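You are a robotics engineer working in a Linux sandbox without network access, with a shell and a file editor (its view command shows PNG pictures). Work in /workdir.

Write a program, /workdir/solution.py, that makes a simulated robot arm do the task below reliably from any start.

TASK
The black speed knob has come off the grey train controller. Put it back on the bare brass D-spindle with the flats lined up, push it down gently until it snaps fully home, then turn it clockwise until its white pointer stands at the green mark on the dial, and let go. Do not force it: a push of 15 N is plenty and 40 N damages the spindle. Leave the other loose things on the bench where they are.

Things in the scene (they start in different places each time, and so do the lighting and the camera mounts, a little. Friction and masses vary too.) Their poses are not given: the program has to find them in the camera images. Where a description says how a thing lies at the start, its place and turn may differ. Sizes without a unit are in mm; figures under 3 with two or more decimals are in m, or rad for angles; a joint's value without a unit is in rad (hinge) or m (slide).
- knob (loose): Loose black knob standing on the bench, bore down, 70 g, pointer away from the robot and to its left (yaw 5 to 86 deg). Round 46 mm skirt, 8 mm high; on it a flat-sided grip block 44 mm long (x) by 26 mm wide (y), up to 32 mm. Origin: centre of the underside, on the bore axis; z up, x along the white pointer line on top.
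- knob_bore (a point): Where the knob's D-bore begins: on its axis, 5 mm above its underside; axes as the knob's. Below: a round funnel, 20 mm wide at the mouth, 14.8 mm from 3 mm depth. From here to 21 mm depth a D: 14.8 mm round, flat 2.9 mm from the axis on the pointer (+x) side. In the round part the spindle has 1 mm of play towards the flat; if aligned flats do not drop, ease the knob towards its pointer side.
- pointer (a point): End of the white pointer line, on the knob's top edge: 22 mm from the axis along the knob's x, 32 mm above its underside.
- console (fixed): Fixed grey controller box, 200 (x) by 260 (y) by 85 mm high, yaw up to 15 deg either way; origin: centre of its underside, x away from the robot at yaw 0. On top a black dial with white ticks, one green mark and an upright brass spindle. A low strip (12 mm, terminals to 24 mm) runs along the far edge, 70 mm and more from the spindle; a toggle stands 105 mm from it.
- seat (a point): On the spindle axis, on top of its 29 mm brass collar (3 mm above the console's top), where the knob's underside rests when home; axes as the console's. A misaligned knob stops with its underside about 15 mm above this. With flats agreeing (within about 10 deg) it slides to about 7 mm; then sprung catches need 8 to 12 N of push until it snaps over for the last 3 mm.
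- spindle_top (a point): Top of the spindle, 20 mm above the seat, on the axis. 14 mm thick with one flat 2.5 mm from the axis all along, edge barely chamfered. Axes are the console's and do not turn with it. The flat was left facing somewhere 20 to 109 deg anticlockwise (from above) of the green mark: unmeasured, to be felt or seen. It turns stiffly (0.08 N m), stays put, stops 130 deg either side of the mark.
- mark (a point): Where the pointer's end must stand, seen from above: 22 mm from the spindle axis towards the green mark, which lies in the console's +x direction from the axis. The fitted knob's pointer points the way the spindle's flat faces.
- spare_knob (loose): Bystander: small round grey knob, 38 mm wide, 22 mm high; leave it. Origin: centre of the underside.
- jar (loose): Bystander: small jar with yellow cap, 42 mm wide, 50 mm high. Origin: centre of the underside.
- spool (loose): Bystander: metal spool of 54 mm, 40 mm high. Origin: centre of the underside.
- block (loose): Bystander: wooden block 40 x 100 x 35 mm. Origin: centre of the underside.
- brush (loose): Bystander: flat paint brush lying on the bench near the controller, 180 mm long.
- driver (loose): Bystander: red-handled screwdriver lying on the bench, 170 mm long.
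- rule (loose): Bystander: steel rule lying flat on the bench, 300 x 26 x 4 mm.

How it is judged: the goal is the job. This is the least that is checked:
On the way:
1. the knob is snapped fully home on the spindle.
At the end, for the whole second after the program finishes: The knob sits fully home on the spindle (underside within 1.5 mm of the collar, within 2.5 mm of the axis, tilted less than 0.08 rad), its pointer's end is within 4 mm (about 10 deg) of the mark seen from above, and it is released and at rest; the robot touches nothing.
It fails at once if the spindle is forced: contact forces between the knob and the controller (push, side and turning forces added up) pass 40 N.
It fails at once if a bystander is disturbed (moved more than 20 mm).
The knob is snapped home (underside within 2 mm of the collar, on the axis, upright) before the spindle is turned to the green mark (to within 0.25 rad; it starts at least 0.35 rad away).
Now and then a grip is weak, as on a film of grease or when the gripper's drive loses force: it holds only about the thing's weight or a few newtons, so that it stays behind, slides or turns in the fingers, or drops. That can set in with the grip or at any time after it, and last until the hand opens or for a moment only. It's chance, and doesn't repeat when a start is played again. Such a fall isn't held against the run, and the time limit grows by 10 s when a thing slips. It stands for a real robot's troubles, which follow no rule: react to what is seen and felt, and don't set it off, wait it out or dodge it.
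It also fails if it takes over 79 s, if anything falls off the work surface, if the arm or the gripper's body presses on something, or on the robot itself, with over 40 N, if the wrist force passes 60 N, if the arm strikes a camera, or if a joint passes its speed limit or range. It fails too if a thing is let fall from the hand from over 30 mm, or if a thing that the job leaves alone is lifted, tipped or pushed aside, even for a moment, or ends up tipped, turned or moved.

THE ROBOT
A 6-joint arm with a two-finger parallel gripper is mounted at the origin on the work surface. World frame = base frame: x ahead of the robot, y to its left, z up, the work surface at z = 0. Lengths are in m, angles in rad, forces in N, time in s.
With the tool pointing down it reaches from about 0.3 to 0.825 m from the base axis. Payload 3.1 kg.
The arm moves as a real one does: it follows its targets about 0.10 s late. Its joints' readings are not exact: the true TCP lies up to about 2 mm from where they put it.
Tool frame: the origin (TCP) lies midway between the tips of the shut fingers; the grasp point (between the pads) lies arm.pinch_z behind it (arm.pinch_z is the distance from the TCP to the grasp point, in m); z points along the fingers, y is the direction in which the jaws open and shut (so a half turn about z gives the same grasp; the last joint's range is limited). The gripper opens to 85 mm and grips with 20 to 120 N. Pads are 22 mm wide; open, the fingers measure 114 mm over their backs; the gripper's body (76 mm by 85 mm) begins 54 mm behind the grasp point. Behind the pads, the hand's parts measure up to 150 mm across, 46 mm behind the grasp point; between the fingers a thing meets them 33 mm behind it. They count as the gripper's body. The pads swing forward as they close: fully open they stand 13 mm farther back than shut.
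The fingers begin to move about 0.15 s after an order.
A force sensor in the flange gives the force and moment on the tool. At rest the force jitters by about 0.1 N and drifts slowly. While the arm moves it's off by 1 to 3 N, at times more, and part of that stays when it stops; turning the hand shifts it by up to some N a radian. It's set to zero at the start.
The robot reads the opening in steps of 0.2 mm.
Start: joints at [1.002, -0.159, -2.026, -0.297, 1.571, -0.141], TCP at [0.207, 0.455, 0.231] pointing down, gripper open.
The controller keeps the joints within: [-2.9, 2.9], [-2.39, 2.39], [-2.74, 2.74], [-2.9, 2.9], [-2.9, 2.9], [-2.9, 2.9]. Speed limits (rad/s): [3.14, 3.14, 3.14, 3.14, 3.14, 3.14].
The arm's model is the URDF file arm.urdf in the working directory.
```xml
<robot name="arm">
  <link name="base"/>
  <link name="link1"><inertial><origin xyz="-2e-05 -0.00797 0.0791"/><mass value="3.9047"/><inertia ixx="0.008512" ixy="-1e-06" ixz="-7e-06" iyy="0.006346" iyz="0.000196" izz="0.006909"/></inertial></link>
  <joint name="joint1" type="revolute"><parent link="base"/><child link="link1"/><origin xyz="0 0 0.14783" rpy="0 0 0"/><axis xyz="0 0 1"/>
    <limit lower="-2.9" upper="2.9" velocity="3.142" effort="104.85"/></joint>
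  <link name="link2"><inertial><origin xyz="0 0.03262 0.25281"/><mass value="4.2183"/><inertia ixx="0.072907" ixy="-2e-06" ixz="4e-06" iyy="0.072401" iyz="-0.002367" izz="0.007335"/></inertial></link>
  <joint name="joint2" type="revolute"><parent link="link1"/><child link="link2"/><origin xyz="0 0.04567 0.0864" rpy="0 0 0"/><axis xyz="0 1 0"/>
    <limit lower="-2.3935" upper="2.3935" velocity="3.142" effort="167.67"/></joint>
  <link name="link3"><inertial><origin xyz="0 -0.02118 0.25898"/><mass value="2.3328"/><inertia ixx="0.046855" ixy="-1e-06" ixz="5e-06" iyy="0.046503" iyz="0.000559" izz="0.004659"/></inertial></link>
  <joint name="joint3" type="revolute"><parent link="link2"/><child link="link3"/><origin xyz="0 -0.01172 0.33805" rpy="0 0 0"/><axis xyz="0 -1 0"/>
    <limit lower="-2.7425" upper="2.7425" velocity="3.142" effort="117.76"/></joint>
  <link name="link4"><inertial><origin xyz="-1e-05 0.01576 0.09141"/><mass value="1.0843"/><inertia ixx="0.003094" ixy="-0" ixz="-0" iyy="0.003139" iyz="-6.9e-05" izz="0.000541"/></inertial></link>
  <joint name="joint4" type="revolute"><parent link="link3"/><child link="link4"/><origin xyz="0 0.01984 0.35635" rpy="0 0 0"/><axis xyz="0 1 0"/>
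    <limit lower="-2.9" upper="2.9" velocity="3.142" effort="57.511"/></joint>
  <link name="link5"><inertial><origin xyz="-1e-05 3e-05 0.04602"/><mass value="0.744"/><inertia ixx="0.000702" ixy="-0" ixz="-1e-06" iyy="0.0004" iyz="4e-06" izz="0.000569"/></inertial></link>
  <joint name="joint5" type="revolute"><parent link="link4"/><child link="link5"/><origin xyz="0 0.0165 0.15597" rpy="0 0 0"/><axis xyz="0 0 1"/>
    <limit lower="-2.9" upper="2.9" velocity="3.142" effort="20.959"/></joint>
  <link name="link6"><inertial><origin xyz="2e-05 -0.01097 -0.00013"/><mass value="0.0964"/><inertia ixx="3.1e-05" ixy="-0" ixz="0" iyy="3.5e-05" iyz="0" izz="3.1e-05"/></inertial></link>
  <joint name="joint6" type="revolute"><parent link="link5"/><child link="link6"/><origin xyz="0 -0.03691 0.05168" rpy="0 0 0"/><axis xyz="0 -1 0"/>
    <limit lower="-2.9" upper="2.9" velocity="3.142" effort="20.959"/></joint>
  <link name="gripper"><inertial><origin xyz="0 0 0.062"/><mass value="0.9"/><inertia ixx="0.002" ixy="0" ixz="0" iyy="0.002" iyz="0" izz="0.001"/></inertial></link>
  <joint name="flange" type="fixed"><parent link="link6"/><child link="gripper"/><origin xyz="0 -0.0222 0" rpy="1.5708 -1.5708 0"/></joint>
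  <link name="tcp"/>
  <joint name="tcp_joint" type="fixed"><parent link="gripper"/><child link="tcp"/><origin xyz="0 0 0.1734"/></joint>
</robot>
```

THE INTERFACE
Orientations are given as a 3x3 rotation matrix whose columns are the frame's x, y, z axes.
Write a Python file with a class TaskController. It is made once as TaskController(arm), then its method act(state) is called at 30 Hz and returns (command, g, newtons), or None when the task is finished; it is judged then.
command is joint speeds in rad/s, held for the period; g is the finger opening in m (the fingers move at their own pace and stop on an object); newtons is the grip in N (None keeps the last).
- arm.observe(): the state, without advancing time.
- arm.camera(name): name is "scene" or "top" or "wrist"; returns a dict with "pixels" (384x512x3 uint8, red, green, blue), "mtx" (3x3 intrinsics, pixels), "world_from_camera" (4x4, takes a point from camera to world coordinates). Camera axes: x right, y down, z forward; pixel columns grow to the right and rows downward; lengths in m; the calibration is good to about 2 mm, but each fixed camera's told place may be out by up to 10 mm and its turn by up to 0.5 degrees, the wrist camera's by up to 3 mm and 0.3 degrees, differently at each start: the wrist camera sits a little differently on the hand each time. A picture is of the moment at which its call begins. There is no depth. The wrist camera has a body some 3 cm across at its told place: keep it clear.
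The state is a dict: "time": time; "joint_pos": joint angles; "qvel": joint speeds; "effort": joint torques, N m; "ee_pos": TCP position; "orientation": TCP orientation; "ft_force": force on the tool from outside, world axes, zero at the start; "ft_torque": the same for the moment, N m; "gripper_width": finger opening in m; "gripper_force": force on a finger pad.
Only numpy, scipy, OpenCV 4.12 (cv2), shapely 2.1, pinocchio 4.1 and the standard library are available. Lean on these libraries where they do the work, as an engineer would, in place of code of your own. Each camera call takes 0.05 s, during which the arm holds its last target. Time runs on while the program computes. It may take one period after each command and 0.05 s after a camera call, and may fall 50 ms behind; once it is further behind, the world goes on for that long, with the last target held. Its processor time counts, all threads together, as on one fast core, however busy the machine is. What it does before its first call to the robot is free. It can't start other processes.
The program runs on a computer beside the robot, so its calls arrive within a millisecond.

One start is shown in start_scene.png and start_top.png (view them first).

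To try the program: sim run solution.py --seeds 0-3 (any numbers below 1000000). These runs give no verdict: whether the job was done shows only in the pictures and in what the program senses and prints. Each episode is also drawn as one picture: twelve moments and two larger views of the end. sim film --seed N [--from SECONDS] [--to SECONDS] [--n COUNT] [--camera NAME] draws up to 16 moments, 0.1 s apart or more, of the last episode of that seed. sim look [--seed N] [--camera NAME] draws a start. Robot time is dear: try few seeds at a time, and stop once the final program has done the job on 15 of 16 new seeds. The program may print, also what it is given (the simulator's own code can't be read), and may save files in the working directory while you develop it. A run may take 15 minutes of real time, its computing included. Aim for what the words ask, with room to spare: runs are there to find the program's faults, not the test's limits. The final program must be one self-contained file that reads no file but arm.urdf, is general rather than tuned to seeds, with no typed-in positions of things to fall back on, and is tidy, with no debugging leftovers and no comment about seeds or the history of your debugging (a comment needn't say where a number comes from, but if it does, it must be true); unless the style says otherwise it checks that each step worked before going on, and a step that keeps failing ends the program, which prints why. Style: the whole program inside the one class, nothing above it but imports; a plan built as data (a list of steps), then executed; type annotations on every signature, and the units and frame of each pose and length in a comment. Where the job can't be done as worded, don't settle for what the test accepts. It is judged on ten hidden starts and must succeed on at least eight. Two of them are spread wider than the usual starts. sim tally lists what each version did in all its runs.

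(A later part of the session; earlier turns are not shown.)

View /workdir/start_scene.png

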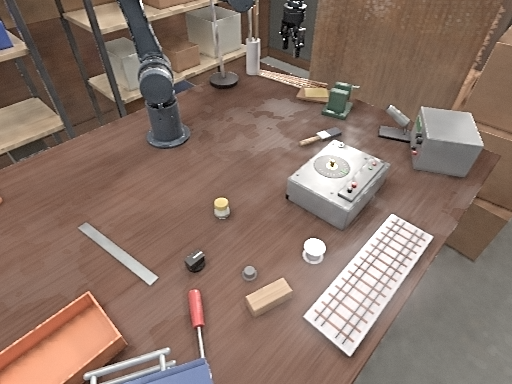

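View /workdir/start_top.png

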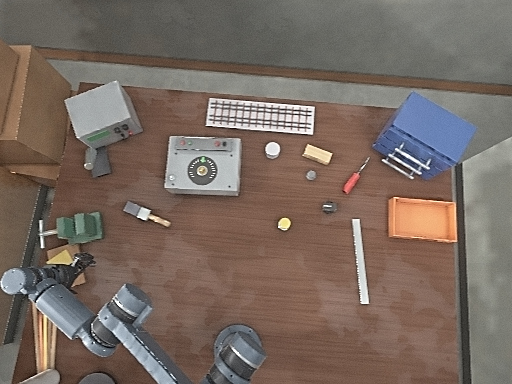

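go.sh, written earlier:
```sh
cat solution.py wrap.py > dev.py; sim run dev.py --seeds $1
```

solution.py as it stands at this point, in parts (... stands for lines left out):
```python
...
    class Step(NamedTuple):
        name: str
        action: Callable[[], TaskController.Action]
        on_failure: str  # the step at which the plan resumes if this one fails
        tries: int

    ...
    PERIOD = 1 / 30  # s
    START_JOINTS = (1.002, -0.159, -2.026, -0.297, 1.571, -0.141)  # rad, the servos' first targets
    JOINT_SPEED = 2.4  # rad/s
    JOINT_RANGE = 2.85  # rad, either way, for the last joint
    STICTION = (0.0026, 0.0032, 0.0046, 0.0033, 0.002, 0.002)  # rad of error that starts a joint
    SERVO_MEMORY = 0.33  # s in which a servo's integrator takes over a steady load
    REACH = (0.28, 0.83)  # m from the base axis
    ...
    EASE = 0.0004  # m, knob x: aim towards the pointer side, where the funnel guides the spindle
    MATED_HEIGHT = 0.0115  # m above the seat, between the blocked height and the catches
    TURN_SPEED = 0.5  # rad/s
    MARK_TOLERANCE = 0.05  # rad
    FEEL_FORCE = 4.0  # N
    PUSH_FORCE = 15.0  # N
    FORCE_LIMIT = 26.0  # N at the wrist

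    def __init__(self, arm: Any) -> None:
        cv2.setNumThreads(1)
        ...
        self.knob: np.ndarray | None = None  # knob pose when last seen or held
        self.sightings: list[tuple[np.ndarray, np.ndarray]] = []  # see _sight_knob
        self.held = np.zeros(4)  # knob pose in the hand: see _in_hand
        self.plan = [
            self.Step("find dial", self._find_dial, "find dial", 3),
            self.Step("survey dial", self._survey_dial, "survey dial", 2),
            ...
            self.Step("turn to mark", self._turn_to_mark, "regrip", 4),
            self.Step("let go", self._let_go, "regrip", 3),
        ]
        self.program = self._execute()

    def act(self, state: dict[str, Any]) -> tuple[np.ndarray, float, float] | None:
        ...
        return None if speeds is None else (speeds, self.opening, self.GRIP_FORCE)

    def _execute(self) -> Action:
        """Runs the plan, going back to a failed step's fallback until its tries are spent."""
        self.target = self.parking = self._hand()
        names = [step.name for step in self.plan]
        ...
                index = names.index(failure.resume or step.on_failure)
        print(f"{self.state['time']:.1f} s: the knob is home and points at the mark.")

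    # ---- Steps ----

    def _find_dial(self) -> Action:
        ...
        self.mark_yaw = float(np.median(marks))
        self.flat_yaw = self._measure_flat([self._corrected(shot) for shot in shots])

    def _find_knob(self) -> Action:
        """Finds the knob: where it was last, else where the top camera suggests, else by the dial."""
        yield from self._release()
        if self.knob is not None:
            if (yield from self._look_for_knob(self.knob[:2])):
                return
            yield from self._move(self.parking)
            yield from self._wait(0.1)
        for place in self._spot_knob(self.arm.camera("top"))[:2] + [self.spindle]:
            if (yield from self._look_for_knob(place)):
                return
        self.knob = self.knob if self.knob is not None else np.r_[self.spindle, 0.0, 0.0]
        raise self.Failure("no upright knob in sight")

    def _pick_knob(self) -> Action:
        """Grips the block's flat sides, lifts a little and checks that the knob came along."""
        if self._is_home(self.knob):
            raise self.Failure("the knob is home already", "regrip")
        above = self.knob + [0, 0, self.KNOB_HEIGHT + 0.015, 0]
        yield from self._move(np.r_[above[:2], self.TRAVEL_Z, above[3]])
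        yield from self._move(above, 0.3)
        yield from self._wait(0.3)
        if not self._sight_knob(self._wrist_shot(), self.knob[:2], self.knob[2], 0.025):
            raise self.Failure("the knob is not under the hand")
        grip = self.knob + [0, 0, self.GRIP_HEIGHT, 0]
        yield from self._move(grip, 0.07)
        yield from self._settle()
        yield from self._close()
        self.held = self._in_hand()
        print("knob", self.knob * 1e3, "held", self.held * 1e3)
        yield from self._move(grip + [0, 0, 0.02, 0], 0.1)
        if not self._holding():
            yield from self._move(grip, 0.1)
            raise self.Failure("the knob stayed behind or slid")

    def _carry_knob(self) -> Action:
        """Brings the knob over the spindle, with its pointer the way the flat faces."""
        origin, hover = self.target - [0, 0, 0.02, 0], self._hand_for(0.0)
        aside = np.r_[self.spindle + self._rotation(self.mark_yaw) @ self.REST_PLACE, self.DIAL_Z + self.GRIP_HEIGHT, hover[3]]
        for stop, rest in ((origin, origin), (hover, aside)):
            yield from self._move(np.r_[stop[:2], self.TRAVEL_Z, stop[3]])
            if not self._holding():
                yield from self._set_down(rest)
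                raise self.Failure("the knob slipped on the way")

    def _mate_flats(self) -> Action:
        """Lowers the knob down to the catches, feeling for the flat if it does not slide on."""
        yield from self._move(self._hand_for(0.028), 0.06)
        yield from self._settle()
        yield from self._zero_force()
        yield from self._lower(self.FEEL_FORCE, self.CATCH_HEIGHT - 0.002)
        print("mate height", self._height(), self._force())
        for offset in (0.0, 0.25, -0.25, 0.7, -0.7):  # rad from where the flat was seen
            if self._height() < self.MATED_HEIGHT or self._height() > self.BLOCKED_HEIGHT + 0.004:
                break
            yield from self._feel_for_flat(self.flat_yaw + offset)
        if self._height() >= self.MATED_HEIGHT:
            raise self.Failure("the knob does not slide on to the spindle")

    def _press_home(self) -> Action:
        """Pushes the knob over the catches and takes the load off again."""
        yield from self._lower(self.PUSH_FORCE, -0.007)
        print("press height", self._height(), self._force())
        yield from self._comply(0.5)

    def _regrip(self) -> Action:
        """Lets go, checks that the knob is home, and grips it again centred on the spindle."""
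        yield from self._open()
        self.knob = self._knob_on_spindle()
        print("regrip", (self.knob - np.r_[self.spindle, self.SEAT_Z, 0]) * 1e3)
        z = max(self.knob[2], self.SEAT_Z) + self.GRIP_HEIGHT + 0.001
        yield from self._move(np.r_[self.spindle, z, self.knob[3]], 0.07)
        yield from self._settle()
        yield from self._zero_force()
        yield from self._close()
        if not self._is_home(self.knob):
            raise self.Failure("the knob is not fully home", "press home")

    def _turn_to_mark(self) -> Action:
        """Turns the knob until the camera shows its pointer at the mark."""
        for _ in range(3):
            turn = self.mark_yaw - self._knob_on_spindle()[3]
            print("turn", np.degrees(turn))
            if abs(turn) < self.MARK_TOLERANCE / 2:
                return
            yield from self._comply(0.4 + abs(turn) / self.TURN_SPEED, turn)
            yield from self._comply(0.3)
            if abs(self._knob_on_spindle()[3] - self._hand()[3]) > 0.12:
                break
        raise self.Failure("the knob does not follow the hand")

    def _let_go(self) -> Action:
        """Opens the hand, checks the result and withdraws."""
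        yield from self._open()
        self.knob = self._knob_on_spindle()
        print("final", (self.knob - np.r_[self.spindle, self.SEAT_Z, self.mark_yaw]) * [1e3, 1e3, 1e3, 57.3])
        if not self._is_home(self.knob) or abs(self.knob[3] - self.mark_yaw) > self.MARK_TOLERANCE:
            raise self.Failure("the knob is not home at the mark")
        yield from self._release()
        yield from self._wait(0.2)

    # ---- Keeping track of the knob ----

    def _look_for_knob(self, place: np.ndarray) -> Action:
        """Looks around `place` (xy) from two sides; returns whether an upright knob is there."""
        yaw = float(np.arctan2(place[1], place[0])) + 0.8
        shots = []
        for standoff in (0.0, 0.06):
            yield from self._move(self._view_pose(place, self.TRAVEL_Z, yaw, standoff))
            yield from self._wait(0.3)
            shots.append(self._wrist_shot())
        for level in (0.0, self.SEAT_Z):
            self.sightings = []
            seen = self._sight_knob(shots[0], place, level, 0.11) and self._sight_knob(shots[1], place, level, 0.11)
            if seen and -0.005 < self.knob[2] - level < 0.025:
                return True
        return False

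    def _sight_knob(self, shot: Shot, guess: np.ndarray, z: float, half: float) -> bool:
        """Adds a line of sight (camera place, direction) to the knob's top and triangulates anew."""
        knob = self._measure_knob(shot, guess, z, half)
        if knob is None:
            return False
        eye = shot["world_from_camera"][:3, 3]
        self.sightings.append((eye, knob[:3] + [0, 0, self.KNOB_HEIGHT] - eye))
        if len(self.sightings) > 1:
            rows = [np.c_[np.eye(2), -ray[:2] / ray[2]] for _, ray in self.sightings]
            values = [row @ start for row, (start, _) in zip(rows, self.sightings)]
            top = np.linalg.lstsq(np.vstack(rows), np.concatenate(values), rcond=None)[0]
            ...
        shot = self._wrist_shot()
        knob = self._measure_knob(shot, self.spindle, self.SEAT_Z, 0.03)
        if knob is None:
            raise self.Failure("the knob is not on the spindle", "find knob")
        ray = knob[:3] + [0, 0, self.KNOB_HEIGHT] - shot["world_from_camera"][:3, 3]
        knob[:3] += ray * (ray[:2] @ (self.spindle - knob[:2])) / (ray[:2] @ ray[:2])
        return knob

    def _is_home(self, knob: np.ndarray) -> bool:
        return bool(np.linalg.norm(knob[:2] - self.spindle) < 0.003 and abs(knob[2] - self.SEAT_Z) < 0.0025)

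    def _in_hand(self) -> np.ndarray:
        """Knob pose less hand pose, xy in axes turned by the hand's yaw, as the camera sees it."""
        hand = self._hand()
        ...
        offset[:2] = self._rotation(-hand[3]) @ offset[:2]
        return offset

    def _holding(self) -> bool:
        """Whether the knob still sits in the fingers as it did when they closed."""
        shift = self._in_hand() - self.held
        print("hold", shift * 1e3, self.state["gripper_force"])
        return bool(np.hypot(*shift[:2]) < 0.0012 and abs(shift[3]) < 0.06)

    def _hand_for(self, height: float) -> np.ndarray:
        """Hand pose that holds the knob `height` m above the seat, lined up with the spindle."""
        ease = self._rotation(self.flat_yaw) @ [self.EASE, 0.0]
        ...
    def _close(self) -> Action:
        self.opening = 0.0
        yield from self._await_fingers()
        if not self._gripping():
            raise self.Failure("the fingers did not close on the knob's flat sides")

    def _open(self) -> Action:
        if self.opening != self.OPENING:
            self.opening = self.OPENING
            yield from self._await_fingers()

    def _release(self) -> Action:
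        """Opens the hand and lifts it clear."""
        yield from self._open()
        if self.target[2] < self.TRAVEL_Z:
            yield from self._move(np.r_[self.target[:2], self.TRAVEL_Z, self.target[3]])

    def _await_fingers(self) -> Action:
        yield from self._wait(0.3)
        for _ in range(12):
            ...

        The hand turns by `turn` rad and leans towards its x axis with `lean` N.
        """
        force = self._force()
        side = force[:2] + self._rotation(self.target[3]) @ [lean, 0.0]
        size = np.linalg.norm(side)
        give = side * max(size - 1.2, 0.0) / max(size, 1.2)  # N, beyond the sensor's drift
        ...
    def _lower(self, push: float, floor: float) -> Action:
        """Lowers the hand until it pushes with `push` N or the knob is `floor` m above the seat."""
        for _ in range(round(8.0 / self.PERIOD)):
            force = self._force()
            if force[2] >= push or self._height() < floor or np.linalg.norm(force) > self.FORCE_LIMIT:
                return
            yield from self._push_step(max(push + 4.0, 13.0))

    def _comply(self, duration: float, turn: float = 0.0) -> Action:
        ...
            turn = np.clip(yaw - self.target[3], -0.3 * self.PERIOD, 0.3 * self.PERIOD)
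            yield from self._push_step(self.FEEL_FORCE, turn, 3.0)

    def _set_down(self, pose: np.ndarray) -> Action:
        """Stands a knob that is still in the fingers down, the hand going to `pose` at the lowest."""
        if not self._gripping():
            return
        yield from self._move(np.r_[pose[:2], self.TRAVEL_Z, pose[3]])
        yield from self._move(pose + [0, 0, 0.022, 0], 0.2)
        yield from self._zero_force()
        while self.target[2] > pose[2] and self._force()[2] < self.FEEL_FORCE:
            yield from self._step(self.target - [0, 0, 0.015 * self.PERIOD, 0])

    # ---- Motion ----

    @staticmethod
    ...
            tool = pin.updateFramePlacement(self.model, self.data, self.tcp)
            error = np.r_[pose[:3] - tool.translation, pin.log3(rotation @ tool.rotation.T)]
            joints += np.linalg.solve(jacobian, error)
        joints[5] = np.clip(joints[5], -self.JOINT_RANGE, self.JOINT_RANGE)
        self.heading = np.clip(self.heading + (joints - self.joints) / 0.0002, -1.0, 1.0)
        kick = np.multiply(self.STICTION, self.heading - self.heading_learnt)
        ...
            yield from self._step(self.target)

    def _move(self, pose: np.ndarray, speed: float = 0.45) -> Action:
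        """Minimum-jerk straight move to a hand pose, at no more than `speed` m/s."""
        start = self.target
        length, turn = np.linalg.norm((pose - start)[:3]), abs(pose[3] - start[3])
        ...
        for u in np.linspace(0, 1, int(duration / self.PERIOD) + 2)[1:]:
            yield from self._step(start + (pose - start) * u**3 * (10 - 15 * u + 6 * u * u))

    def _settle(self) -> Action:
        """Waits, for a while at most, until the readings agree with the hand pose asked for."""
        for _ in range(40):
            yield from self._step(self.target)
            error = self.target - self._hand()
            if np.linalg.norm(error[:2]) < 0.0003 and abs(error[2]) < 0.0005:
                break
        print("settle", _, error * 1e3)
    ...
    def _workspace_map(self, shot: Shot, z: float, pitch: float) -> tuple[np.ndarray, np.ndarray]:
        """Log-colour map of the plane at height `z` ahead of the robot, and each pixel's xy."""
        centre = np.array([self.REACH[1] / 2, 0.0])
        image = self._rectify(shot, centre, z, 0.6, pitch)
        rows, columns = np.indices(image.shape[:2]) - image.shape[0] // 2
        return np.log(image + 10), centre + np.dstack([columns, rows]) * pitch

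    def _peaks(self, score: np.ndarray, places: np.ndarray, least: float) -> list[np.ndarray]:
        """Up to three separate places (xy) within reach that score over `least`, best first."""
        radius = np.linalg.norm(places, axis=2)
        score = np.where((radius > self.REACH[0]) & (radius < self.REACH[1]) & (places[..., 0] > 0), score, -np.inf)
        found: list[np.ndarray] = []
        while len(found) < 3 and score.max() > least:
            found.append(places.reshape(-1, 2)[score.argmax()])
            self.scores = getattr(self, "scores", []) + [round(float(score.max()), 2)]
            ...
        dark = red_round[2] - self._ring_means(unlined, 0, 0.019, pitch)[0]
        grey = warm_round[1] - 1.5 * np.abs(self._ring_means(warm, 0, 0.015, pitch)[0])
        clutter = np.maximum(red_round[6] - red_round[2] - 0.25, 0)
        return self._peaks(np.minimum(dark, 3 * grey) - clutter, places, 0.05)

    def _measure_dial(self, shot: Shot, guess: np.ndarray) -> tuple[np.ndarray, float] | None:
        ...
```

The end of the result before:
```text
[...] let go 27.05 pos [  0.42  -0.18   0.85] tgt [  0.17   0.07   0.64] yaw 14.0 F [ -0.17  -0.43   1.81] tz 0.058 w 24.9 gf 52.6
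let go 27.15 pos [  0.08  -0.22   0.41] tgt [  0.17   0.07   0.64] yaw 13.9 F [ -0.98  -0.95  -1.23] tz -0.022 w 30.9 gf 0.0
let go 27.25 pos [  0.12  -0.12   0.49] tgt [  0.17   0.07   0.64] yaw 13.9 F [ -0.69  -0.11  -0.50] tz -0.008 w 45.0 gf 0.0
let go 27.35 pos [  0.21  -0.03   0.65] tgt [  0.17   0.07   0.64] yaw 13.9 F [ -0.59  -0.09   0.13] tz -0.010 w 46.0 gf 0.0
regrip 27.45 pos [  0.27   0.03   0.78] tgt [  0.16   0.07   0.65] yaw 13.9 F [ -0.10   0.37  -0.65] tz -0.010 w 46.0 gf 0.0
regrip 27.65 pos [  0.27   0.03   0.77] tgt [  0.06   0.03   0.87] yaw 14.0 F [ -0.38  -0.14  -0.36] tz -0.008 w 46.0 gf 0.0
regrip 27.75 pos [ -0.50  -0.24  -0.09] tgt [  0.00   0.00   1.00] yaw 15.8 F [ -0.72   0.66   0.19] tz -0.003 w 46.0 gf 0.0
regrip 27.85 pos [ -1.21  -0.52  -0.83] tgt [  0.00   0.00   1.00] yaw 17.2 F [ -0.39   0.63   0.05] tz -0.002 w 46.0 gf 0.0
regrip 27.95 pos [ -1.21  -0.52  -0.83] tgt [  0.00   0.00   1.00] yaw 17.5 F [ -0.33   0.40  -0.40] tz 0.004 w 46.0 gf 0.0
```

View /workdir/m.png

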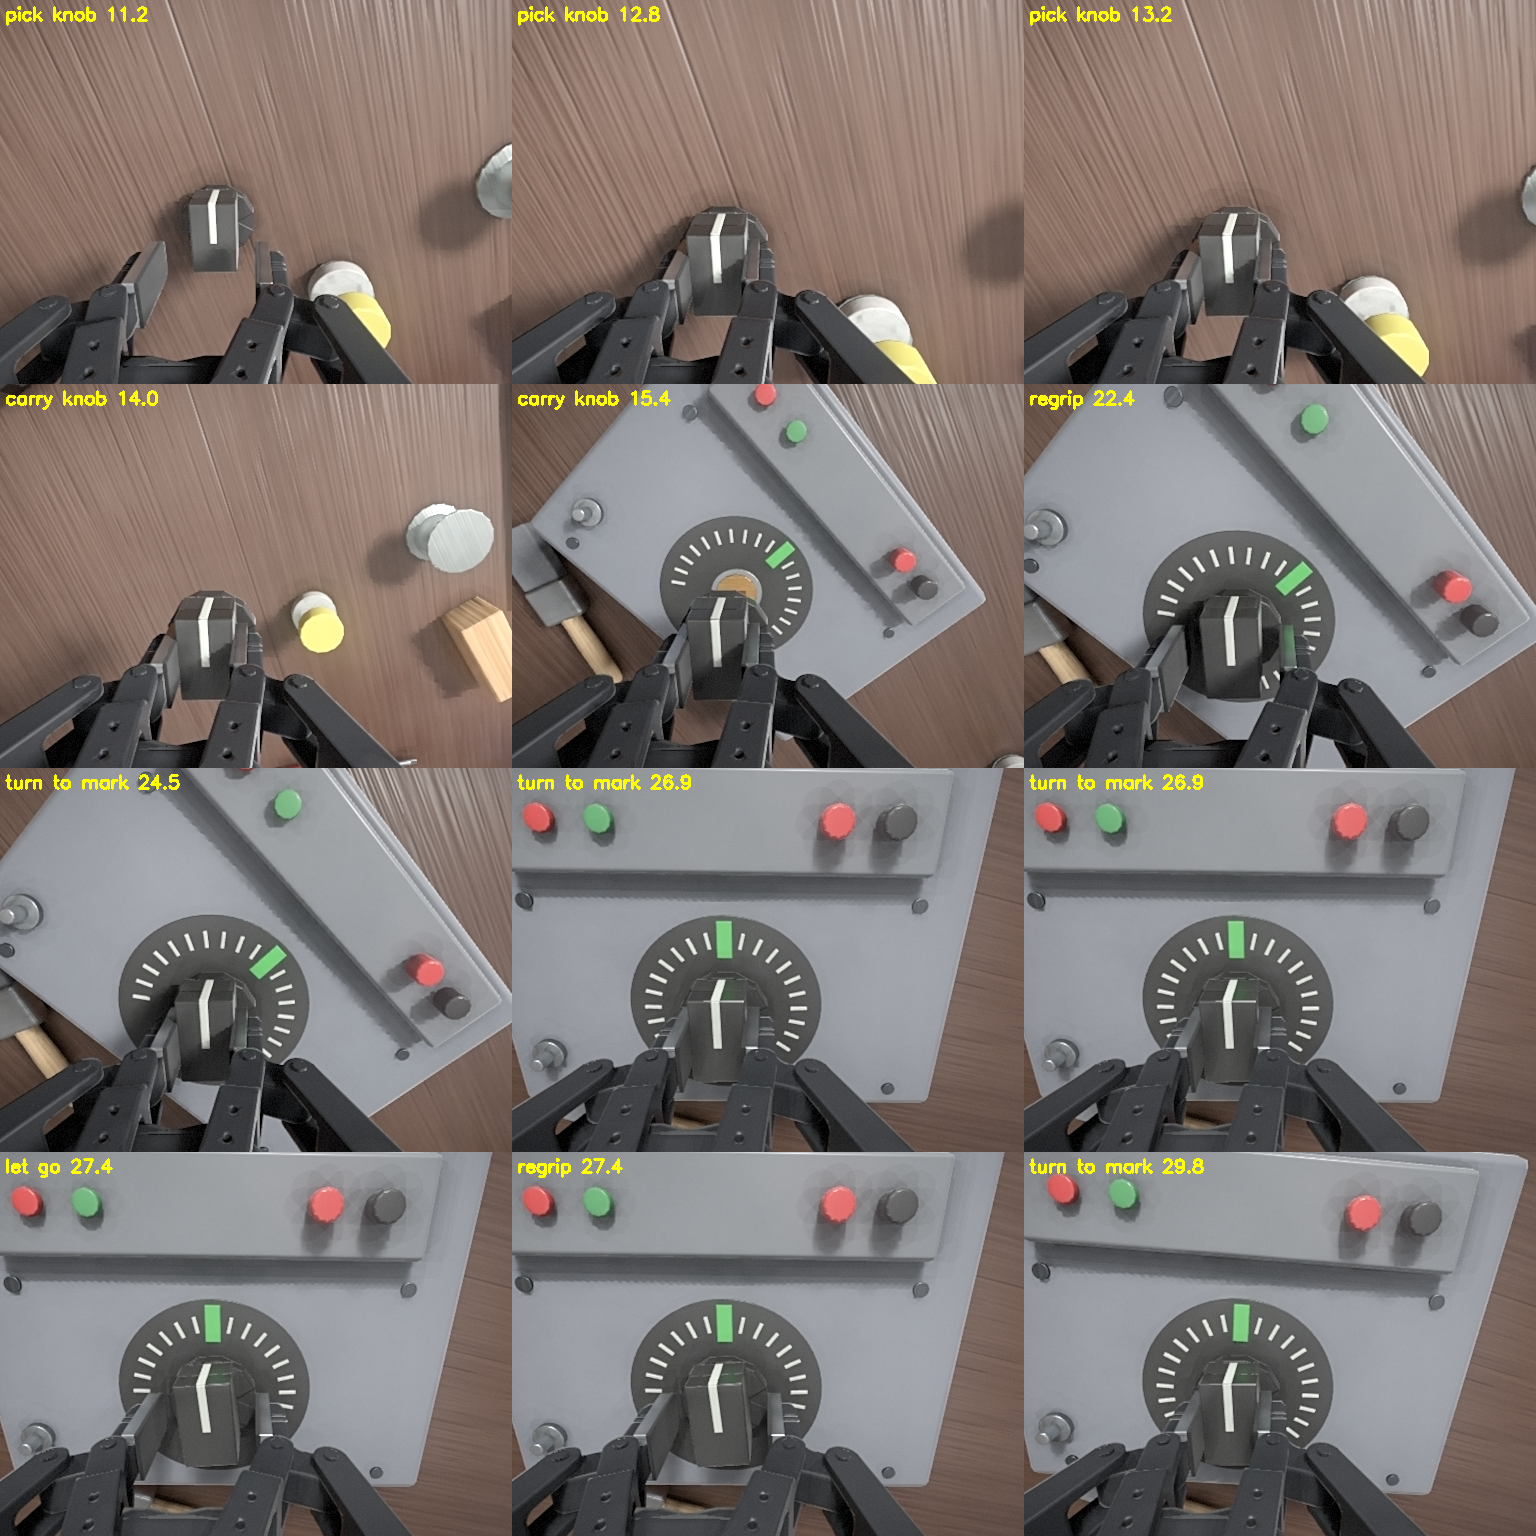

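```bash
cd /workdir; cat > ed.py <<'E'
s=open('solution.py').read()
def between(a,b,new):
    global s
    i=s.index(a); j=s.index(b,i); s=s[:i]+new+s[j:]
def rep(a,b):
    global s
    assert a in s,a
    s=s.replace(a,b)
between('        on_failure: str','    PERIOD =','''        on_success: str | None  # the next step, or None when the job is done
        on_failure: str
        tries: int

    class Failure(Exception):
        """A step's check failed; `resume` names a step that overrides the plan's choice."""

        def __init__(self, reason: str, resume: str | None = None) -> None:
            super().__init__(reason)
            self.resume = resume

''')
between('        self.plan = [','        self.program =','''        self.rest = np.zeros(4)  # hand pose at which a held knob can be stood down
        self.plan = [
            self.Step("find dial", self._find_dial, "survey dial", "find dial", 3),
            self.Step("survey dial", self._survey_dial, "find knob", "find dial", 2),
            self.Step("find knob", self._find_knob, "pick knob", "find knob", 3),
            self.Step("pick knob", self._pick_knob, "carry knob", "set down", 4),
            self.Step("carry knob", self._carry_knob, "mate flats", "set down", 4),
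            self.Step("mate flats", self._mate_flats, "press home", "set down", 3),
            self.Step("press home", self._press_home, "turn to mark", "regrip", 4),
            self.Step("turn to mark", self._turn_to_mark, "let go", "regrip", 4),
            self.Step("let go", self._let_go, None, "regrip", 4),
            # Recoveries, reached only after a failure:
            self.Step("set down", self._set_down, "find knob", "set down", 2),
            self.Step("regrip", self._regrip, "mate flats", "find knob", 3),
        ]
''')
between('        """Runs the plan','    # ---- Steps','''        """Runs the plan until it is done or a step has used up its tries."""
        self.target = self.parking = self._hand()
        steps = {step.name: step for step in self.plan}
        failures = dict.fromkeys(steps, 0)
        name: str | None = self.plan[0].name
        while name is not None:
            step = steps[name]
            try:
                yield from step.action()
                name = step.on_success
            except self.Failure as failure:
                failures[name] += 1
                print(f"{self.state['time']:.1f} s: '{name}' failed: {failure}")
                if failures[name] >= step.tries:
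                    print(f"Giving up: '{name}' failed {step.tries} times.")
                    return
                name = failure.resume or step.on_failure
        print(f"{self.state['time']:.1f} s: the knob is home and points at the mark.")

''')
between('    def _find_knob','    # ---- Keeping','''    def _find_knob(self) -> Action:
        """Finds the knob: where it was last, else where a fixed camera suggests, else by the dial."""
        yield from self._release()
        if self.knob is not None:
            if (yield from self._look_for_knob(self.knob[:2])):
                return
            yield from self._move(self.parking)
            yield from self._wait(0.1)
        for camera in ("top", "scene"):
            for place in self._spot_knob(self.arm.camera(camera)):
                if (yield from self._look_for_knob(place)):
                    return
        if not (yield from self._look_for_knob(self.spindle)):
            self.knob = np.r_[self.spindle + self._rotation(self.mark_yaw) @ self.REST_PLACE, self.DIAL_Z, 0.0]
            raise self.Failure("no upright knob in sight")

    def _pick_knob(self) -> Action:
        """Grips the block's flat sides, lifts a little and checks that the knob came along."""
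        if self._on_spindle(self.knob):
            raise self.Failure("the knob has landed on the spindle", "regrip")
        above = self.knob + [0, 0, self.KNOB_HEIGHT + 0.015, 0]
        yield from self._move(np.r_[above[:2], max(above[2], self.TRAVEL_Z), above[3]])
        yield from self._move(above, 0.3)
        yield from self._wait(0.3)
        if not self._sight_knob(self._wrist_shot(), self.knob[:2], self.knob[2], 0.025):
            raise self.Failure("the knob is not under the hand")
        level = min(abs(self.knob[2]), abs(self.knob[2] - self.DIAL_Z)) < 0.004
        grip = self.knob + [0, 0, self.GRIP_HEIGHT, 0]
        self.rest = grip if level else self._lid_rest()
        yield from self._move(grip, 0.07)
        yield from self._settle()
        yield from self._close()
        self.held = self._in_hand()
        print("knob", self.knob * 1e3, "held", self.held * 1e3)
        if not level or not np.hypot(*self.held[:2]) < 0.0025:
            raise self.Failure("the knob does not sit squarely in the fingers")
        yield from self._move(grip + [0, 0, 0.02, 0], 0.1)
        self._check_hold()

    def _carry_knob(self) -> Action:
        """Brings the knob just above the spindle, with its pointer the way the flat faces."""
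        yield from self._rise()
        self._check_hold()
        hover = self._hand_for(0.026)
        self.rest = self._lid_rest()
        yield from self._move(np.r_[hover[:2], self.TRAVEL_Z, hover[3]])
        self._check_hold()
        yield from self._move(hover, 0.05)
        yield from self._settle()
        yield from self._zero_force()
        self._check_hold()

    def _mate_flats(self) -> Action:
        """Lowers the knob down to the catches, feeling for the flat if it does not slide on."""
        yield from self._lower(self.FEEL_FORCE, self.CATCH_HEIGHT)
        print("mate height", self._height(), self._force())
        for offset in (0.0, 0.25, -0.25, 0.7, -0.7):  # rad from where the flat was seen
            if self.MATED_HEIGHT <= self._height() < self.BLOCKED_HEIGHT + 0.004:
                yield from self._feel_for_flat(self.flat_yaw + offset)
        if self._height() >= self.MATED_HEIGHT:
            raise self.Failure("the knob does not slide on to the spindle")

    def _press_home(self) -> Action:
        """Pushes the knob over the catches, beds it on the collar and takes the load off again."""
        yield from self._lower(self.PUSH_FORCE, 0.0015)
        yield from self._lower(self.BED_FORCE, -0.007)
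        print("press height", self._height(), self._force())
        yield from self._comply(0.7)
        knob = self._knob_on_spindle()
        print("pressed", (knob - np.r_[self.spindle, self.SEAT_Z, 0]) * 1e3)
        if not self._is_home(knob):
            raise self.Failure(f"the knob stands {1000 * (knob[2] - self.SEAT_Z):.0f} mm above its seat")

    def _turn_to_mark(self) -> Action:
        """Turns the pointer to the mark, and on by as much as it springs back when let go."""
        error = self.mark_yaw - self._knob_on_spindle()[3]
        aim = self.mark_yaw + np.sign(error) * self.SPRING_BACK
        turn = error + aim - self.mark_yaw
        yield from self._comply(0.4 + abs(turn) / self.TURN_SPEED, turn)
        yield from self._comply(0.2)
        print("turn", np.degrees([turn, self._knob_on_spindle()[3] - aim]))
        if abs(self._knob_on_spindle()[3] - aim) > 0.15:
            raise self.Failure("the knob did not follow the hand")

    def _let_go(self) -> Action:
        """Opens the hand, checks the result and withdraws."""
        yield from self._open()
        self.knob = self._knob_on_spindle()
        print("final", (self.knob - np.r_[self.spindle, self.SEAT_Z, self.mark_yaw]) * [1e3, 1e3, 1e3, 57.3])
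        if not self._is_home(self.knob) or abs(self.knob[3] - self.mark_yaw) > self.MARK_TOLERANCE:
            raise self.Failure("the knob is not home at the mark")
        yield from self._rise()
        yield from self._wait(0.2)

    def _set_down(self) -> Action:
        """Stands a knob that is still in the fingers down, feeling for the surface, and lets go."""
        if self._gripping():
            if np.linalg.norm((self.rest - self.target)[:2]) > 0.002:
                yield from self._rise()
                yield from self._move(np.r_[self.rest[:2], self.TRAVEL_Z, self.rest[3]])
            yield from self._move(np.r_[self.rest[:2], min(self.target[2], self.rest[2] + 0.02), self.rest[3]], 0.2)
            yield from self._wait(0.2)
            yield from self._zero_force()
            while self.target[2] > self.rest[2] and self._force()[2] < self.FEEL_FORCE:
                yield from self._step(self.target - [0, 0, 0.015 * self.PERIOD, 0])
            yield from self._wait(0.1)
        yield from self._open()

    def _regrip(self) -> Action:
        """Lets go of the knob on the spindle and grips it afresh, on the spindle's axis."""
        yield from self._open()
        if self.target[2] > self.SEAT_Z + self.KNOB_HEIGHT:
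            yield from self._move(np.r_[self.spindle, self.TRAVEL_Z, self.knob[3]])
            yield from self._wait(0.3)
        self.knob = self._knob_on_spindle()
        print("regrip", (self.knob - np.r_[self.spindle, self.SEAT_Z, 0]) * 1e3)
        if not self._on_spindle(self.knob):
            raise self.Failure("the knob is not on the spindle")
        z = max(self.knob[2] + 0.001, self.SEAT_Z) + self.GRIP_HEIGHT
        yield from self._move(np.r_[self.spindle, z + 0.008, self.knob[3]], 0.07)
        yield from self._move(np.r_[self.spindle, z, self.knob[3]], 0.03)
        yield from self._settle()
        yield from self._zero_force()
        yield from self._close()
        self.rest = self._lid_rest()

''')
rep('raise self.Failure("the knob is not on the spindle", "find knob")','raise self.Failure("the knob cannot be seen on the spindle")')
between('    def _is_home','    def _in_hand','''    def _on_spindle(self, knob: np.ndarray) -> bool:
        on_axis = np.linalg.norm(knob[:2] - self.spindle) < 0.003
        return bool(on_axis and -0.004 < knob[2] - self.SEAT_Z < self.BLOCKED_HEIGHT + 0.003)

    def _is_home(self, knob: np.ndarray) -> bool:
        """Whether the knob is past the catches, from where it snaps on to the collar by itself."""
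        return self._on_spindle(knob) and bool(knob[2] - self.SEAT_Z < 0.002)

    def _lid_rest(self) -> np.ndarray:
        """Hand pose that stands the held knob on the controller's lid, beside the dial."""
        place = self.spindle + self._rotation(self.mark_yaw) @ self.REST_PLACE
        return np.r_[place, self.DIAL_Z + self.GRIP_HEIGHT, self.flat_yaw]

''')
between('    def _holding','    def _hand_for','''    def _check_hold(self) -> None:
        """Fails unless the knob still sits in the fingers as it did when they closed."""
        shift = self._in_hand() - self.held
        print("hold", shift * 1e3, round(self.state["gripper_force"]))
        if not (np.hypot(*shift[:2]) < 0.0012 and abs(shift[3]) < 0.06):
            raise self.Failure("the knob has slipped in the fingers or out of them")

''')
between('    def _release','    def _await','')
rep('''        yield from self._release()
        if self.knob''','''        yield from self._rise()
        if self.knob''')
between('    def _set_down(self, pose','    # ---- Motion','')
rep('''        force = self._force()
        side =''','''        if not self._gripping():
            raise self.Failure("the knob has left the fingers")
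        force = self._force()
        side =''')
rep("yield from self._push_step(max(push + 4.0, 13.0))","yield from self._push_step(max(push + 3.0, 11.0))")
rep("joints[5] = np.clip(joints[5], -self.JOINT_RANGE, self.JOINT_RANGE)","joints = np.clip(joints, self.model.lowerPositionLimit + 0.05, self.model.upperPositionLimit - 0.05)")
rep("    JOINT_RANGE = 2.85  # rad, either way, for the last joint\n","")
between('        """Minimum-jerk','    def _settle','''        """Minimum-jerk straight move to a hand pose, at up to `speed` m/s; backs off from a bump."""
        start, force = self.target, self._force()
        length, turn = np.linalg.norm((pose - start)[:3]), abs(pose[3] - start[3])
        duration = max(1.875 * length / speed, np.sqrt(4.0 * length), turn, 0.2)
        for u in np.linspace(0, 1, int(duration / self.PERIOD) + 2)[1:]:
            yield from self._step(start + (pose - start) * u**3 * (10 - 15 * u + 6 * u * u))
            if np.linalg.norm(self._force() - force) > self.BUMP_FORCE:
                self.target = self._hand() - 0.004 * (pose - start) / max(length, 0.004)
                yield from self._wait(0.3)
                raise self.Failure("the hand bumped into something")

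    def _rise(self) -> Action:
        if self.target[2] < self.TRAVEL_Z:
            yield from self._move(np.r_[self.target[:2], self.TRAVEL_Z, self.target[3]])

''')
rep("< 0.0003 and abs(error[2]) < 0.0005","< 0.0005 and abs(error[2]) < 0.0012")
rep("range(40):\n            yield from self._step(self.target)\n            error","range(30):\n            yield from self._step(self.target)\n            error")
rep("    FORCE_LIMIT = 26.0  # N at the wrist\n","    BED_FORCE = 7.0  # N, the last push, against the collar\n    FORCE_LIMIT = 22.0  # N, push and side force together\n    BUMP_FORCE = 18.0  # N\n")
rep("    MARK_TOLERANCE = 0.05  # rad\n","    SPRING_BACK = 0.06  # rad that the knob turns back, in the play of its bore, when let go\n    MARK_TOLERANCE = 0.075  # rad\n")
rep("z, 0.6, pitch)","z, 0.5, pitch)")
rep("while len(found) < 3","while len(found) < 2"); rep("Up to three","Up to two")
rep("- clutter, places, 0.05)","- clutter, places, 0.1)")
open('solution.py','w').write(s)
E
python ed.py; cat > t2.py <<'E'
import pickle,glob,cv2,numpy as np,time
from solution import TaskController as T
np.set_printoptions(precision=3,suppress=True,linewidth=200)
c=T(None)
for f in sorted(glob.glob('old/run_*')):
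    log,sh=pickle.load(open(f,'rb'))
    for k in (0,1):
        c.scores=[];print(sh[k][0],c._spot_knob(sh[k][2]),c._spot_dial(sh[k][2]),c.scores)
E
python t2.py; sed -i "s/'let go')/'let go','set down')/" wrap.py; sh go.sh 2-5
```

```text
top [array([ 0.523, -0.064])] [array([0.443, 0.256]), array([0.095, 0.364])] [0.32, 0.47, 0.15]
scene [array([ 0.543, -0.084])] [array([0.455, 0.244]), array([0.347, 0.452])] [0.26, 0.47, 0.22]
top [array([ 0.479, -0.272])] [array([0.507, 0.28 ]), array([0.155, 0.32 ])] [0.26, 0.6, 0.12]
scene [array([ 0.471, -0.256])] [array([ 0.535, -0.316]), array([0.507, 0.284])] [0.19, 0.16, 0.13]
top [array([ 0.435, -0.204]), array([ 0.463, -0.108])] [array([0.503, 0.28 ]), array([0.411, 0.264])] [0.28, 0.13, 0.52, 0.17]
scene [array([ 0.451, -0.2  ]), array([ 0.483, -0.12 ])] [array([0.495, 0.284]), array([ 0.483, -0.26 ])] [0.26, 0.25, 0.49, 0.21]
seed 2: stopped at 79.00 s: out of time (79.0 s)
  peaks (forces smoothed over 0.04 s; joint_speed as a share of its limit): {'wrist_N': 6.82, 'joint_speed': 0.6}
  printed:
    calib [-0.7  -2.23 -1.36 -1.63 -1.32  1.28] [ 0.24  0.39 -0.08 -0.2   0.   -0.23  0.36 -0.41 -0.52  0.45 -0.35 -1.11 -0.68 -0.54 -0.44  0.43]
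    tri [ 644.76 -210.3    -0.58  480.3 ] [ 0.01 -0.01 -0.01  0.01]
    tri [ 644.79 -210.3    -0.33  480.74] [ 0.03 -0.01 -0.04 -0.02  0.01  0.03]
    settle 0 [ 0.39  0.25  0.35 -0.01]
    knob [ 644.69 -210.71   -0.4   480.75] held [  0.33   0.23 -11.     1.14]
    hold [-0.01  0.07  0.   -4.72] 54
    hold [ 0.14  0.13 -0.   -3.92] 54
    hold [ 0.1  -0.01 -0.   -7.29] 53
    settle 5 [ 0.45 -0.14  0.65 -0.45]
    hold [   30.6     -1.74     0.   -3271.88] 53
    17.9 s: 'carry knob' failed: the knob has slipped in the fingers or out of them
    tri [ 537.28  191.22   84.88 1052.23] [-0.02  0.01  0.02 -0.01]
    tri [ 537.65  191.86   84.34 1054.5 ] [-0.  0.  0. -0.]
    tri [ 537.66  191.89   84.61 1057.22] [ 0.01  0.02 -0.03 -0.06  0.02  0.04]
    settle 0 [ 0.25  0.08  0.32 -0.21]
    knob [ 537.79  191.86   84.61 1057.43] held [  0.03   0.29 -11.    -6.48]
    hold [ 0.    0.05  0.   -3.23] 53
    hold [-0.08  0.09 -0.   -3.93] 53
    hold [ 0.    0.1  -0.   -2.85] 53
    settle 16 [0.19 0.45 0.68 0.49]
    hold [   30.5     -1.82     0.   -3269.9 ] 53
    29.4 s: 'carry knob' failed: the knob has slipped in the fingers or out of them
    tri [ 537.08  191.1    85.33 1049.75] [-0.03  0.01  0.03 -0.01]
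    tri [ 537.47  191.78   84.98 1048.64] [-0.02  0.01  0.02 -0.01]
    tri [ 537.49  191.76   84.96 1052.95] [-0.01 -0.01  0.04 -0.02 -0.03  0.03]
    settle 0 [ 0.27  0.05  0.31 -0.26]
    knob [ 537.6   191.76   84.96 1053.22] held [  0.02   0.26 -11.    -8.14]
    hold [ 0.01  0.06  0.   -0.8 ] 53
    hold [-0.08  0.07 -0.   -0.33] 53
    hold [ 0.01  0.1  -0.   -1.13] 53
    settle 7 [0.19 0.41 0.64 0.39]
    hold [   30.51    -1.79     0.   -3262.14] 53
    40.5 s: 'carry knob' failed: the knob has slipped in the fingers or out of them
    tri [ 537.18  190.99   85.32 1048.54] [-0.  0.  0. -0.]
    tri [ 537.61  191.7    85.19 1050.88] [-0.  0.  0. -0.]
    tri [ 537.63  191.68   85.16 1053.78] [ 0.01 -0.03  0.03 -0.02 -0.04  0.04]
    settle 0 [ 0.27  0.04  0.33 -0.3 ]
    knob [ 537.74  191.69   85.16 1054.12] held [  0.09   0.23 -11.    -8.01]
    hold [-0.07  0.01  0.    2.81] 53
    hold [ 0.1   0.03 -0.    2.39] 53
    hold [ 0.34  0.11 -0.   -0.71] 53
    settle 13 [0.2  0.42 0.67 0.41]
    hold [ 0.16 -0.05  0.    1.31] 53
    mate height 0.006928806468698215 [-1.02 -0.41  1.8 ]
    press height -6.758726712978447e-05 [-1.88 -0.97  7.24]
    pressed [   -5.24     5.71   -62.82 -2216.35]
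    56.6 s: 'press home' failed: the knob stands -63 mm above its seat
    regrip [   -5.21     5.64   -62.66 -2215.54]
    57.1 s: 'regrip' failed: the knob is not on the spindle
    tri [  572.43   265.38   -29.94 -2080.51] [ 3.36 -0.79 -3.36  0.79]
    tri [  568.94   269.32   -28.56 -2082.54] [ 3.42 -0.79 -3.42  0.79]
    67.8 s: 'find knob' failed: no upright knob in sight
    tri [  568.99   269.43   -28.07 -2082.76] [ 3.4  -0.79 -3.4   0.79]
    78.4 s: 'find knob' failed: no upright knob in sight
seed 3: ran (55.8 s)
  peaks (forces smoothed over 0.04 s; joint_speed as a share of its limit): {'wrist_N': 25.23, 'joint_speed': 0.68}
  printed:
    calib [-0.51 -0.37  0.63 -1.25  1.31  4.08] [-0.36  0.4   0.29 -0.06 -0.01 -0.19  0.32 -0.54 -0.23  0.4  -0.25 -0.18  0.31 -0.42  0.44  1.36]
    tri [ 523.8  -163.24    1.24  981.56] [ 0.03 -0.05 -0.03  0.05]
    tri [ 523.72 -163.24   -0.01  979.18] [-0.08 -0.09  0.14  0.15 -0.06 -0.05]
    settle 0 [ 0.25 -0.17  0.26  0.03]
    knob [ 523.81 -163.22    0.01  979.14] held [ -0.07   0.07 -11.    -1.78]
    hold [-0.15  0.08  0.   -1.71] 14
    hold [-0.15  0.11 -0.   -0.15] 14
    hold [-0.02 -0.59 -0.   49.19] 14
    settle 0 [0.46 0.17 0.71 0.06]
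    hold [-0.1  -0.55  0.   47.89] 14
    mate height 0.006990131631701563 [-0.74 -0.13  0.11]
    press height -0.0026394520169192026 [-4.05 -1.85  7.67]
    pressed [ -0.02   0.09  -1.86 517.91]
    turn [-30.56 179.94]
    24.4 s: 'turn to mark' failed: the knob did not follow the hand
    regrip [   3.05    8.49  -47.34 3154.72]
    25.0 s: 'regrip' failed: the knob is not on the spindle
    tri [585.44 225.92  87.87  11.69] [-0.08  0.03  0.08 -0.03]
    tri [586.26 225.92  87.61  -2.26] [-0.04  0.02  0.04 -0.02]
    27.8 s: 'pick knob' failed: the knob has landed on the spindle
    regrip [   1.82    6.04  -53.3  3130.05]
    29.4 s: 'regrip' failed: the knob is not on the spindle
    tri [  596.61   225.62    86.17 -3144.91] [ 11.1   -0.23 -11.1    0.23]
    tri [  596.55   225.22    84.03 -3134.11] [ 10.21  -0.54 -10.21   0.54]
    tri [594.82 224.89  75.39   9.32] [  8.54  -0.48 -11.73   3.39   3.19  -2.9 ]
    38.6 s: 'pick knob' failed: the hand bumped into something
    tri [585.44 225.92  87.96  56.67] [-0.04  0.02  0.04 -0.02]
    tri [  596.04   225.11    79.   -3087.58] [ 10.23  -0.83 -10.23   0.83]
    tri [  596.53   225.34    80.95 -3090.89] [ 11.    -0.53 -11.     0.53]
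    tri [586.27 225.99  87.78  50.58] [ 0.01 -0.   -0.01  0.  ]
    53.0 s: 'pick knob' failed: the knob has landed on the spindle
    regrip [    1.7      6.42   -52.25 -3094.9 ]
    54.5 s: 'regrip' failed: the knob is not on the spindle
    Giving up: 'regrip' failed 3 times.
    find dial@0.0 survey dial@0.0 find knob@7.0 pick knob@10.4 carry knob@13.9 mate flats@17.4 press home@20.4 turn to mark@22.6 regrip@24.4 find knob@25.0 pick knob@27.8 regrip@27.8 find knob@29.4 pick knob@31.8 set down@38.6 find knob@38.6 pick knob@53.0 regrip@53.0
    d/run_586_226.pkl swing [1.32 0.15] mark/flat [ 2.55 29.55]
    peak side/z {'mate flats': array([1.06, 0.82]), 'press home': array([4.45, 7.67]), 'turn to mark': array([10.51,  7.47]), 'regrip': array([6.52, 2.42])}
seed 4: ran (44.13 s, 0.07 s of it while the program computed)
  peaks (forces smoothed over 0.04 s; joint_speed as a share of its limit): {'wrist_N': 33.47, 'joint_speed': 0.68}
  printed:
    calib [-0.27  0.87 -2.52 -1.39  0.36  4.92] [-0.27  0.3   0.11 -0.17  0.25 -0.03  0.37 -0.83 -0.46  0.73 -0.14  0.44 -1.26 -0.46  0.12  1.64]
    tri [ 585.07 -272.75   -0.13 1538.66] [ 0.01 -0.03 -0.01  0.03]
    tri [ 585.03 -272.75   -0.49 1538.49] [-0.05 -0.03  0.01  0.06  0.05 -0.03]
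    settle 0 [ 0.19 -0.25  0.32 -0.42]
    knob [ 585.11 -272.66   -0.54 1538.93] held [ -0.24   0.03 -11.    -3.86]
    hold [0.   0.01 0.   0.39] 54
    hold [ 0.02  0.07 -0.   -0.49] 54
    hold [-0.19  0.03 -0.    3.43] 54
    settle 0 [0.47 0.07 0.7  0.04]
    hold [-0.04  0.05  0.    1.71] 54
    mate height 0.006855937230373851 [-0.32  0.3   0.97]
    press height -0.0004139977821821239 [-2.64  0.62  7.51]
    pressed [   0.11   -0.1    -1.1  1066.11]
    turn [-76.26 174.48]
    26.8 s: 'turn to mark' failed: the knob did not follow the hand
    regrip [   4.97    7.82  -57.26 2882.17]
    27.4 s: 'regrip' failed: the knob is not on the spindle
    tri [ 601.87  138.1    90.92 2920.38] [ 10.86  -1.81 -10.86   1.81]
    tri [ 591.53  139.55   87.49 -209.43] [ 0.04 -0.02 -0.04  0.02]
    30.3 s: 'pick knob' failed: the knob has landed on the spindle
    regrip [   4.31    7.2   -65.39 2944.1 ]
    32.0 s: 'regrip' failed: the knob is not on the spindle
    tri [ 601.86  138.13   91.17 2926.37] [ 11.    -1.81 -11.     1.81]
    tri [ 601.79  137.63   88.76 2930.58] [ 10.08  -2.   -10.08   2.  ]
    tri [ 599.97  134.7    71.86 -226.28] [  8.65  -4.01 -10.44   5.31   1.79  -1.3 ]
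    find dial@0.0 survey dial@0.0 find knob@7.3 pick knob@10.6 carry knob@14.8 mate flats@18.4 press home@21.5 turn to mark@23.4 regrip@26.8 find knob@27.4 pick knob@30.3 regrip@30.3 find knob@32.0 pick knob@34.5
    d/run_591_139.pkl swing [-2.51 -1.45] mark/flat [-11.76  61.24]
    peak side/z {'mate flats': array([1.53, 0.78]), 'press home': array([3.57, 8.06]), 'turn to mark': array([13.87,  9.41]), 'regrip': array([5.44, 2.47])}
    38.8 s: 'pick knob' failed: the hand bumped into something
    tri [ 601.73  137.93   91.84 2928.37] [ 11.07  -1.59 -11.07   1.59]
    tri [ 591.17  139.54   87.71 -203.53] [ 0.02 -0.01 -0.02  0.01]
    41.2 s: 'pick knob' failed: the knob has landed on the spindle
    regrip [   3.39    5.84  -51.89 2934.03]
    42.8 s: 'regrip' failed: the knob is not on the spindle
    Giving up: 'regrip' failed 3 times.
    find dial@0.0 survey dial@0.0 find knob@7.3 pick knob@10.6 carry knob@14.8 mate flats@18.4 press home@21.5 turn to mark@23.4 regrip@26.8 find knob@27.4 pick knob@30.3 regrip@30.3 find knob@32.0 pick knob@34.5 set down@38.8 find knob@38.8 pick knob@41.2 regrip@41.2
    d/run_591_139.pkl swing [-2.51 -1.45] mark/flat [-11.76  61.24]
    peak side/z {'mate flats': array([1.53, 0.78]), 'press home': array([3.57, 8.06]), 'turn to mark': array([13.87,  9.41]), 'regrip': array([5.44, 2.47])}
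seed 5: ran (32.27 s)
  peaks (forces smoothed over 0.04 s; joint_speed as a share of its limit): {'wrist_N': 9.06, 'joint_speed': 0.63}
  printed:
    calib [-1.23  1.96 -0.94 -2.31  0.23  2.01] [-0.13  0.31  0.21 -0.34  0.05  0.39  0.28 -0.51 -0.41  0.15 -0.61  0.98 -0.47 -0.77  0.08  0.67]
    tri [ 447.53 -199.75   -0.65  110.03] [-0.01  0.02  0.01 -0.02]
    tri [ 447.53 -199.75   -0.59  110.83] [-0.    0.01 -0.   -0.02  0.01  0.01]
    settle 0 [ 0.28 -0.14  0.24 -0.43]
    knob [ 447.55 -199.9    -0.55  111.19] held [  0.2    0.31 -11.    -4.23]
    hold [-0.07  0.01  0.    0.4 ] 53
    hold [ 0.01  0.04 -0.    1.82] 53
    hold [-0.05 -0.08 -0.   -2.8 ] 53
    settle 2 [ 0.47 -0.07  0.62 -0.41]
    hold [ 0.05 -0.04  0.   -1.8 ] 53
    mate height 0.006949207976943886 [ 0.59 -0.79  0.28]
    press height -0.0006787147410765443 [-3.42 -2.04  8.31]
    pressed [    0.28     8.23   -65.82 -2965.2 ]
    22.7 s: 'press home' failed: the knob stands -66 mm above its seat
    regrip [    0.38     8.62   -64.91 -2947.71]
    23.2 s: 'regrip' failed: the knob is not on the spindle
    tri [501.2  281.64  87.96 307.6 ] [-0.13  0.03  0.13 -0.03]
    25.9 s: 'pick knob' failed: the knob has landed on the spindle
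    regrip [   -0.01     7.5    -78.82 -2880.03]
    27.3 s: 'regrip' failed: the knob is not on the spindle
    tri [501.13 281.54  87.65 308.7 ] [-0.04  0.01  0.04 -0.01]
    29.5 s: 'pick knob' failed: the knob has landed on the spindle
    regrip [   -0.04     7.35   -80.15 -2892.53]
    30.9 s: 'regrip' failed: the knob is not on the spindle
    Giving up: 'regrip' failed 3 times.
    find dial@0.0 survey dial@0.0 find knob@6.6 pick knob@10.3 carry knob@13.7 mate flats@17.6 press home@20.7 regrip@22.7 find knob@23.2 pick knob@25.9 regrip@25.9 find knob@27.3 pick knob@29.5 regrip@29.5
    d/run_501_282.pkl swing [ 2.17 -1.92] mark/flat [-6.04 16.96]
    peak side/z {'mate flats': array([1.2 , 1.36]), 'press home': array([5.1 , 9.41]), 'regrip': array([2.86, 6.38])}
seed 2 drawn, picture: /workdir/pics/film_10_2.png
seed 3 drawn, picture: /workdir/pics/film_10_3.png
seed 4 drawn, picture: /workdir/pics/film_10_4.png
seed 5 drawn, picture: /workdir/pics/film_10_5.png
4 run
```

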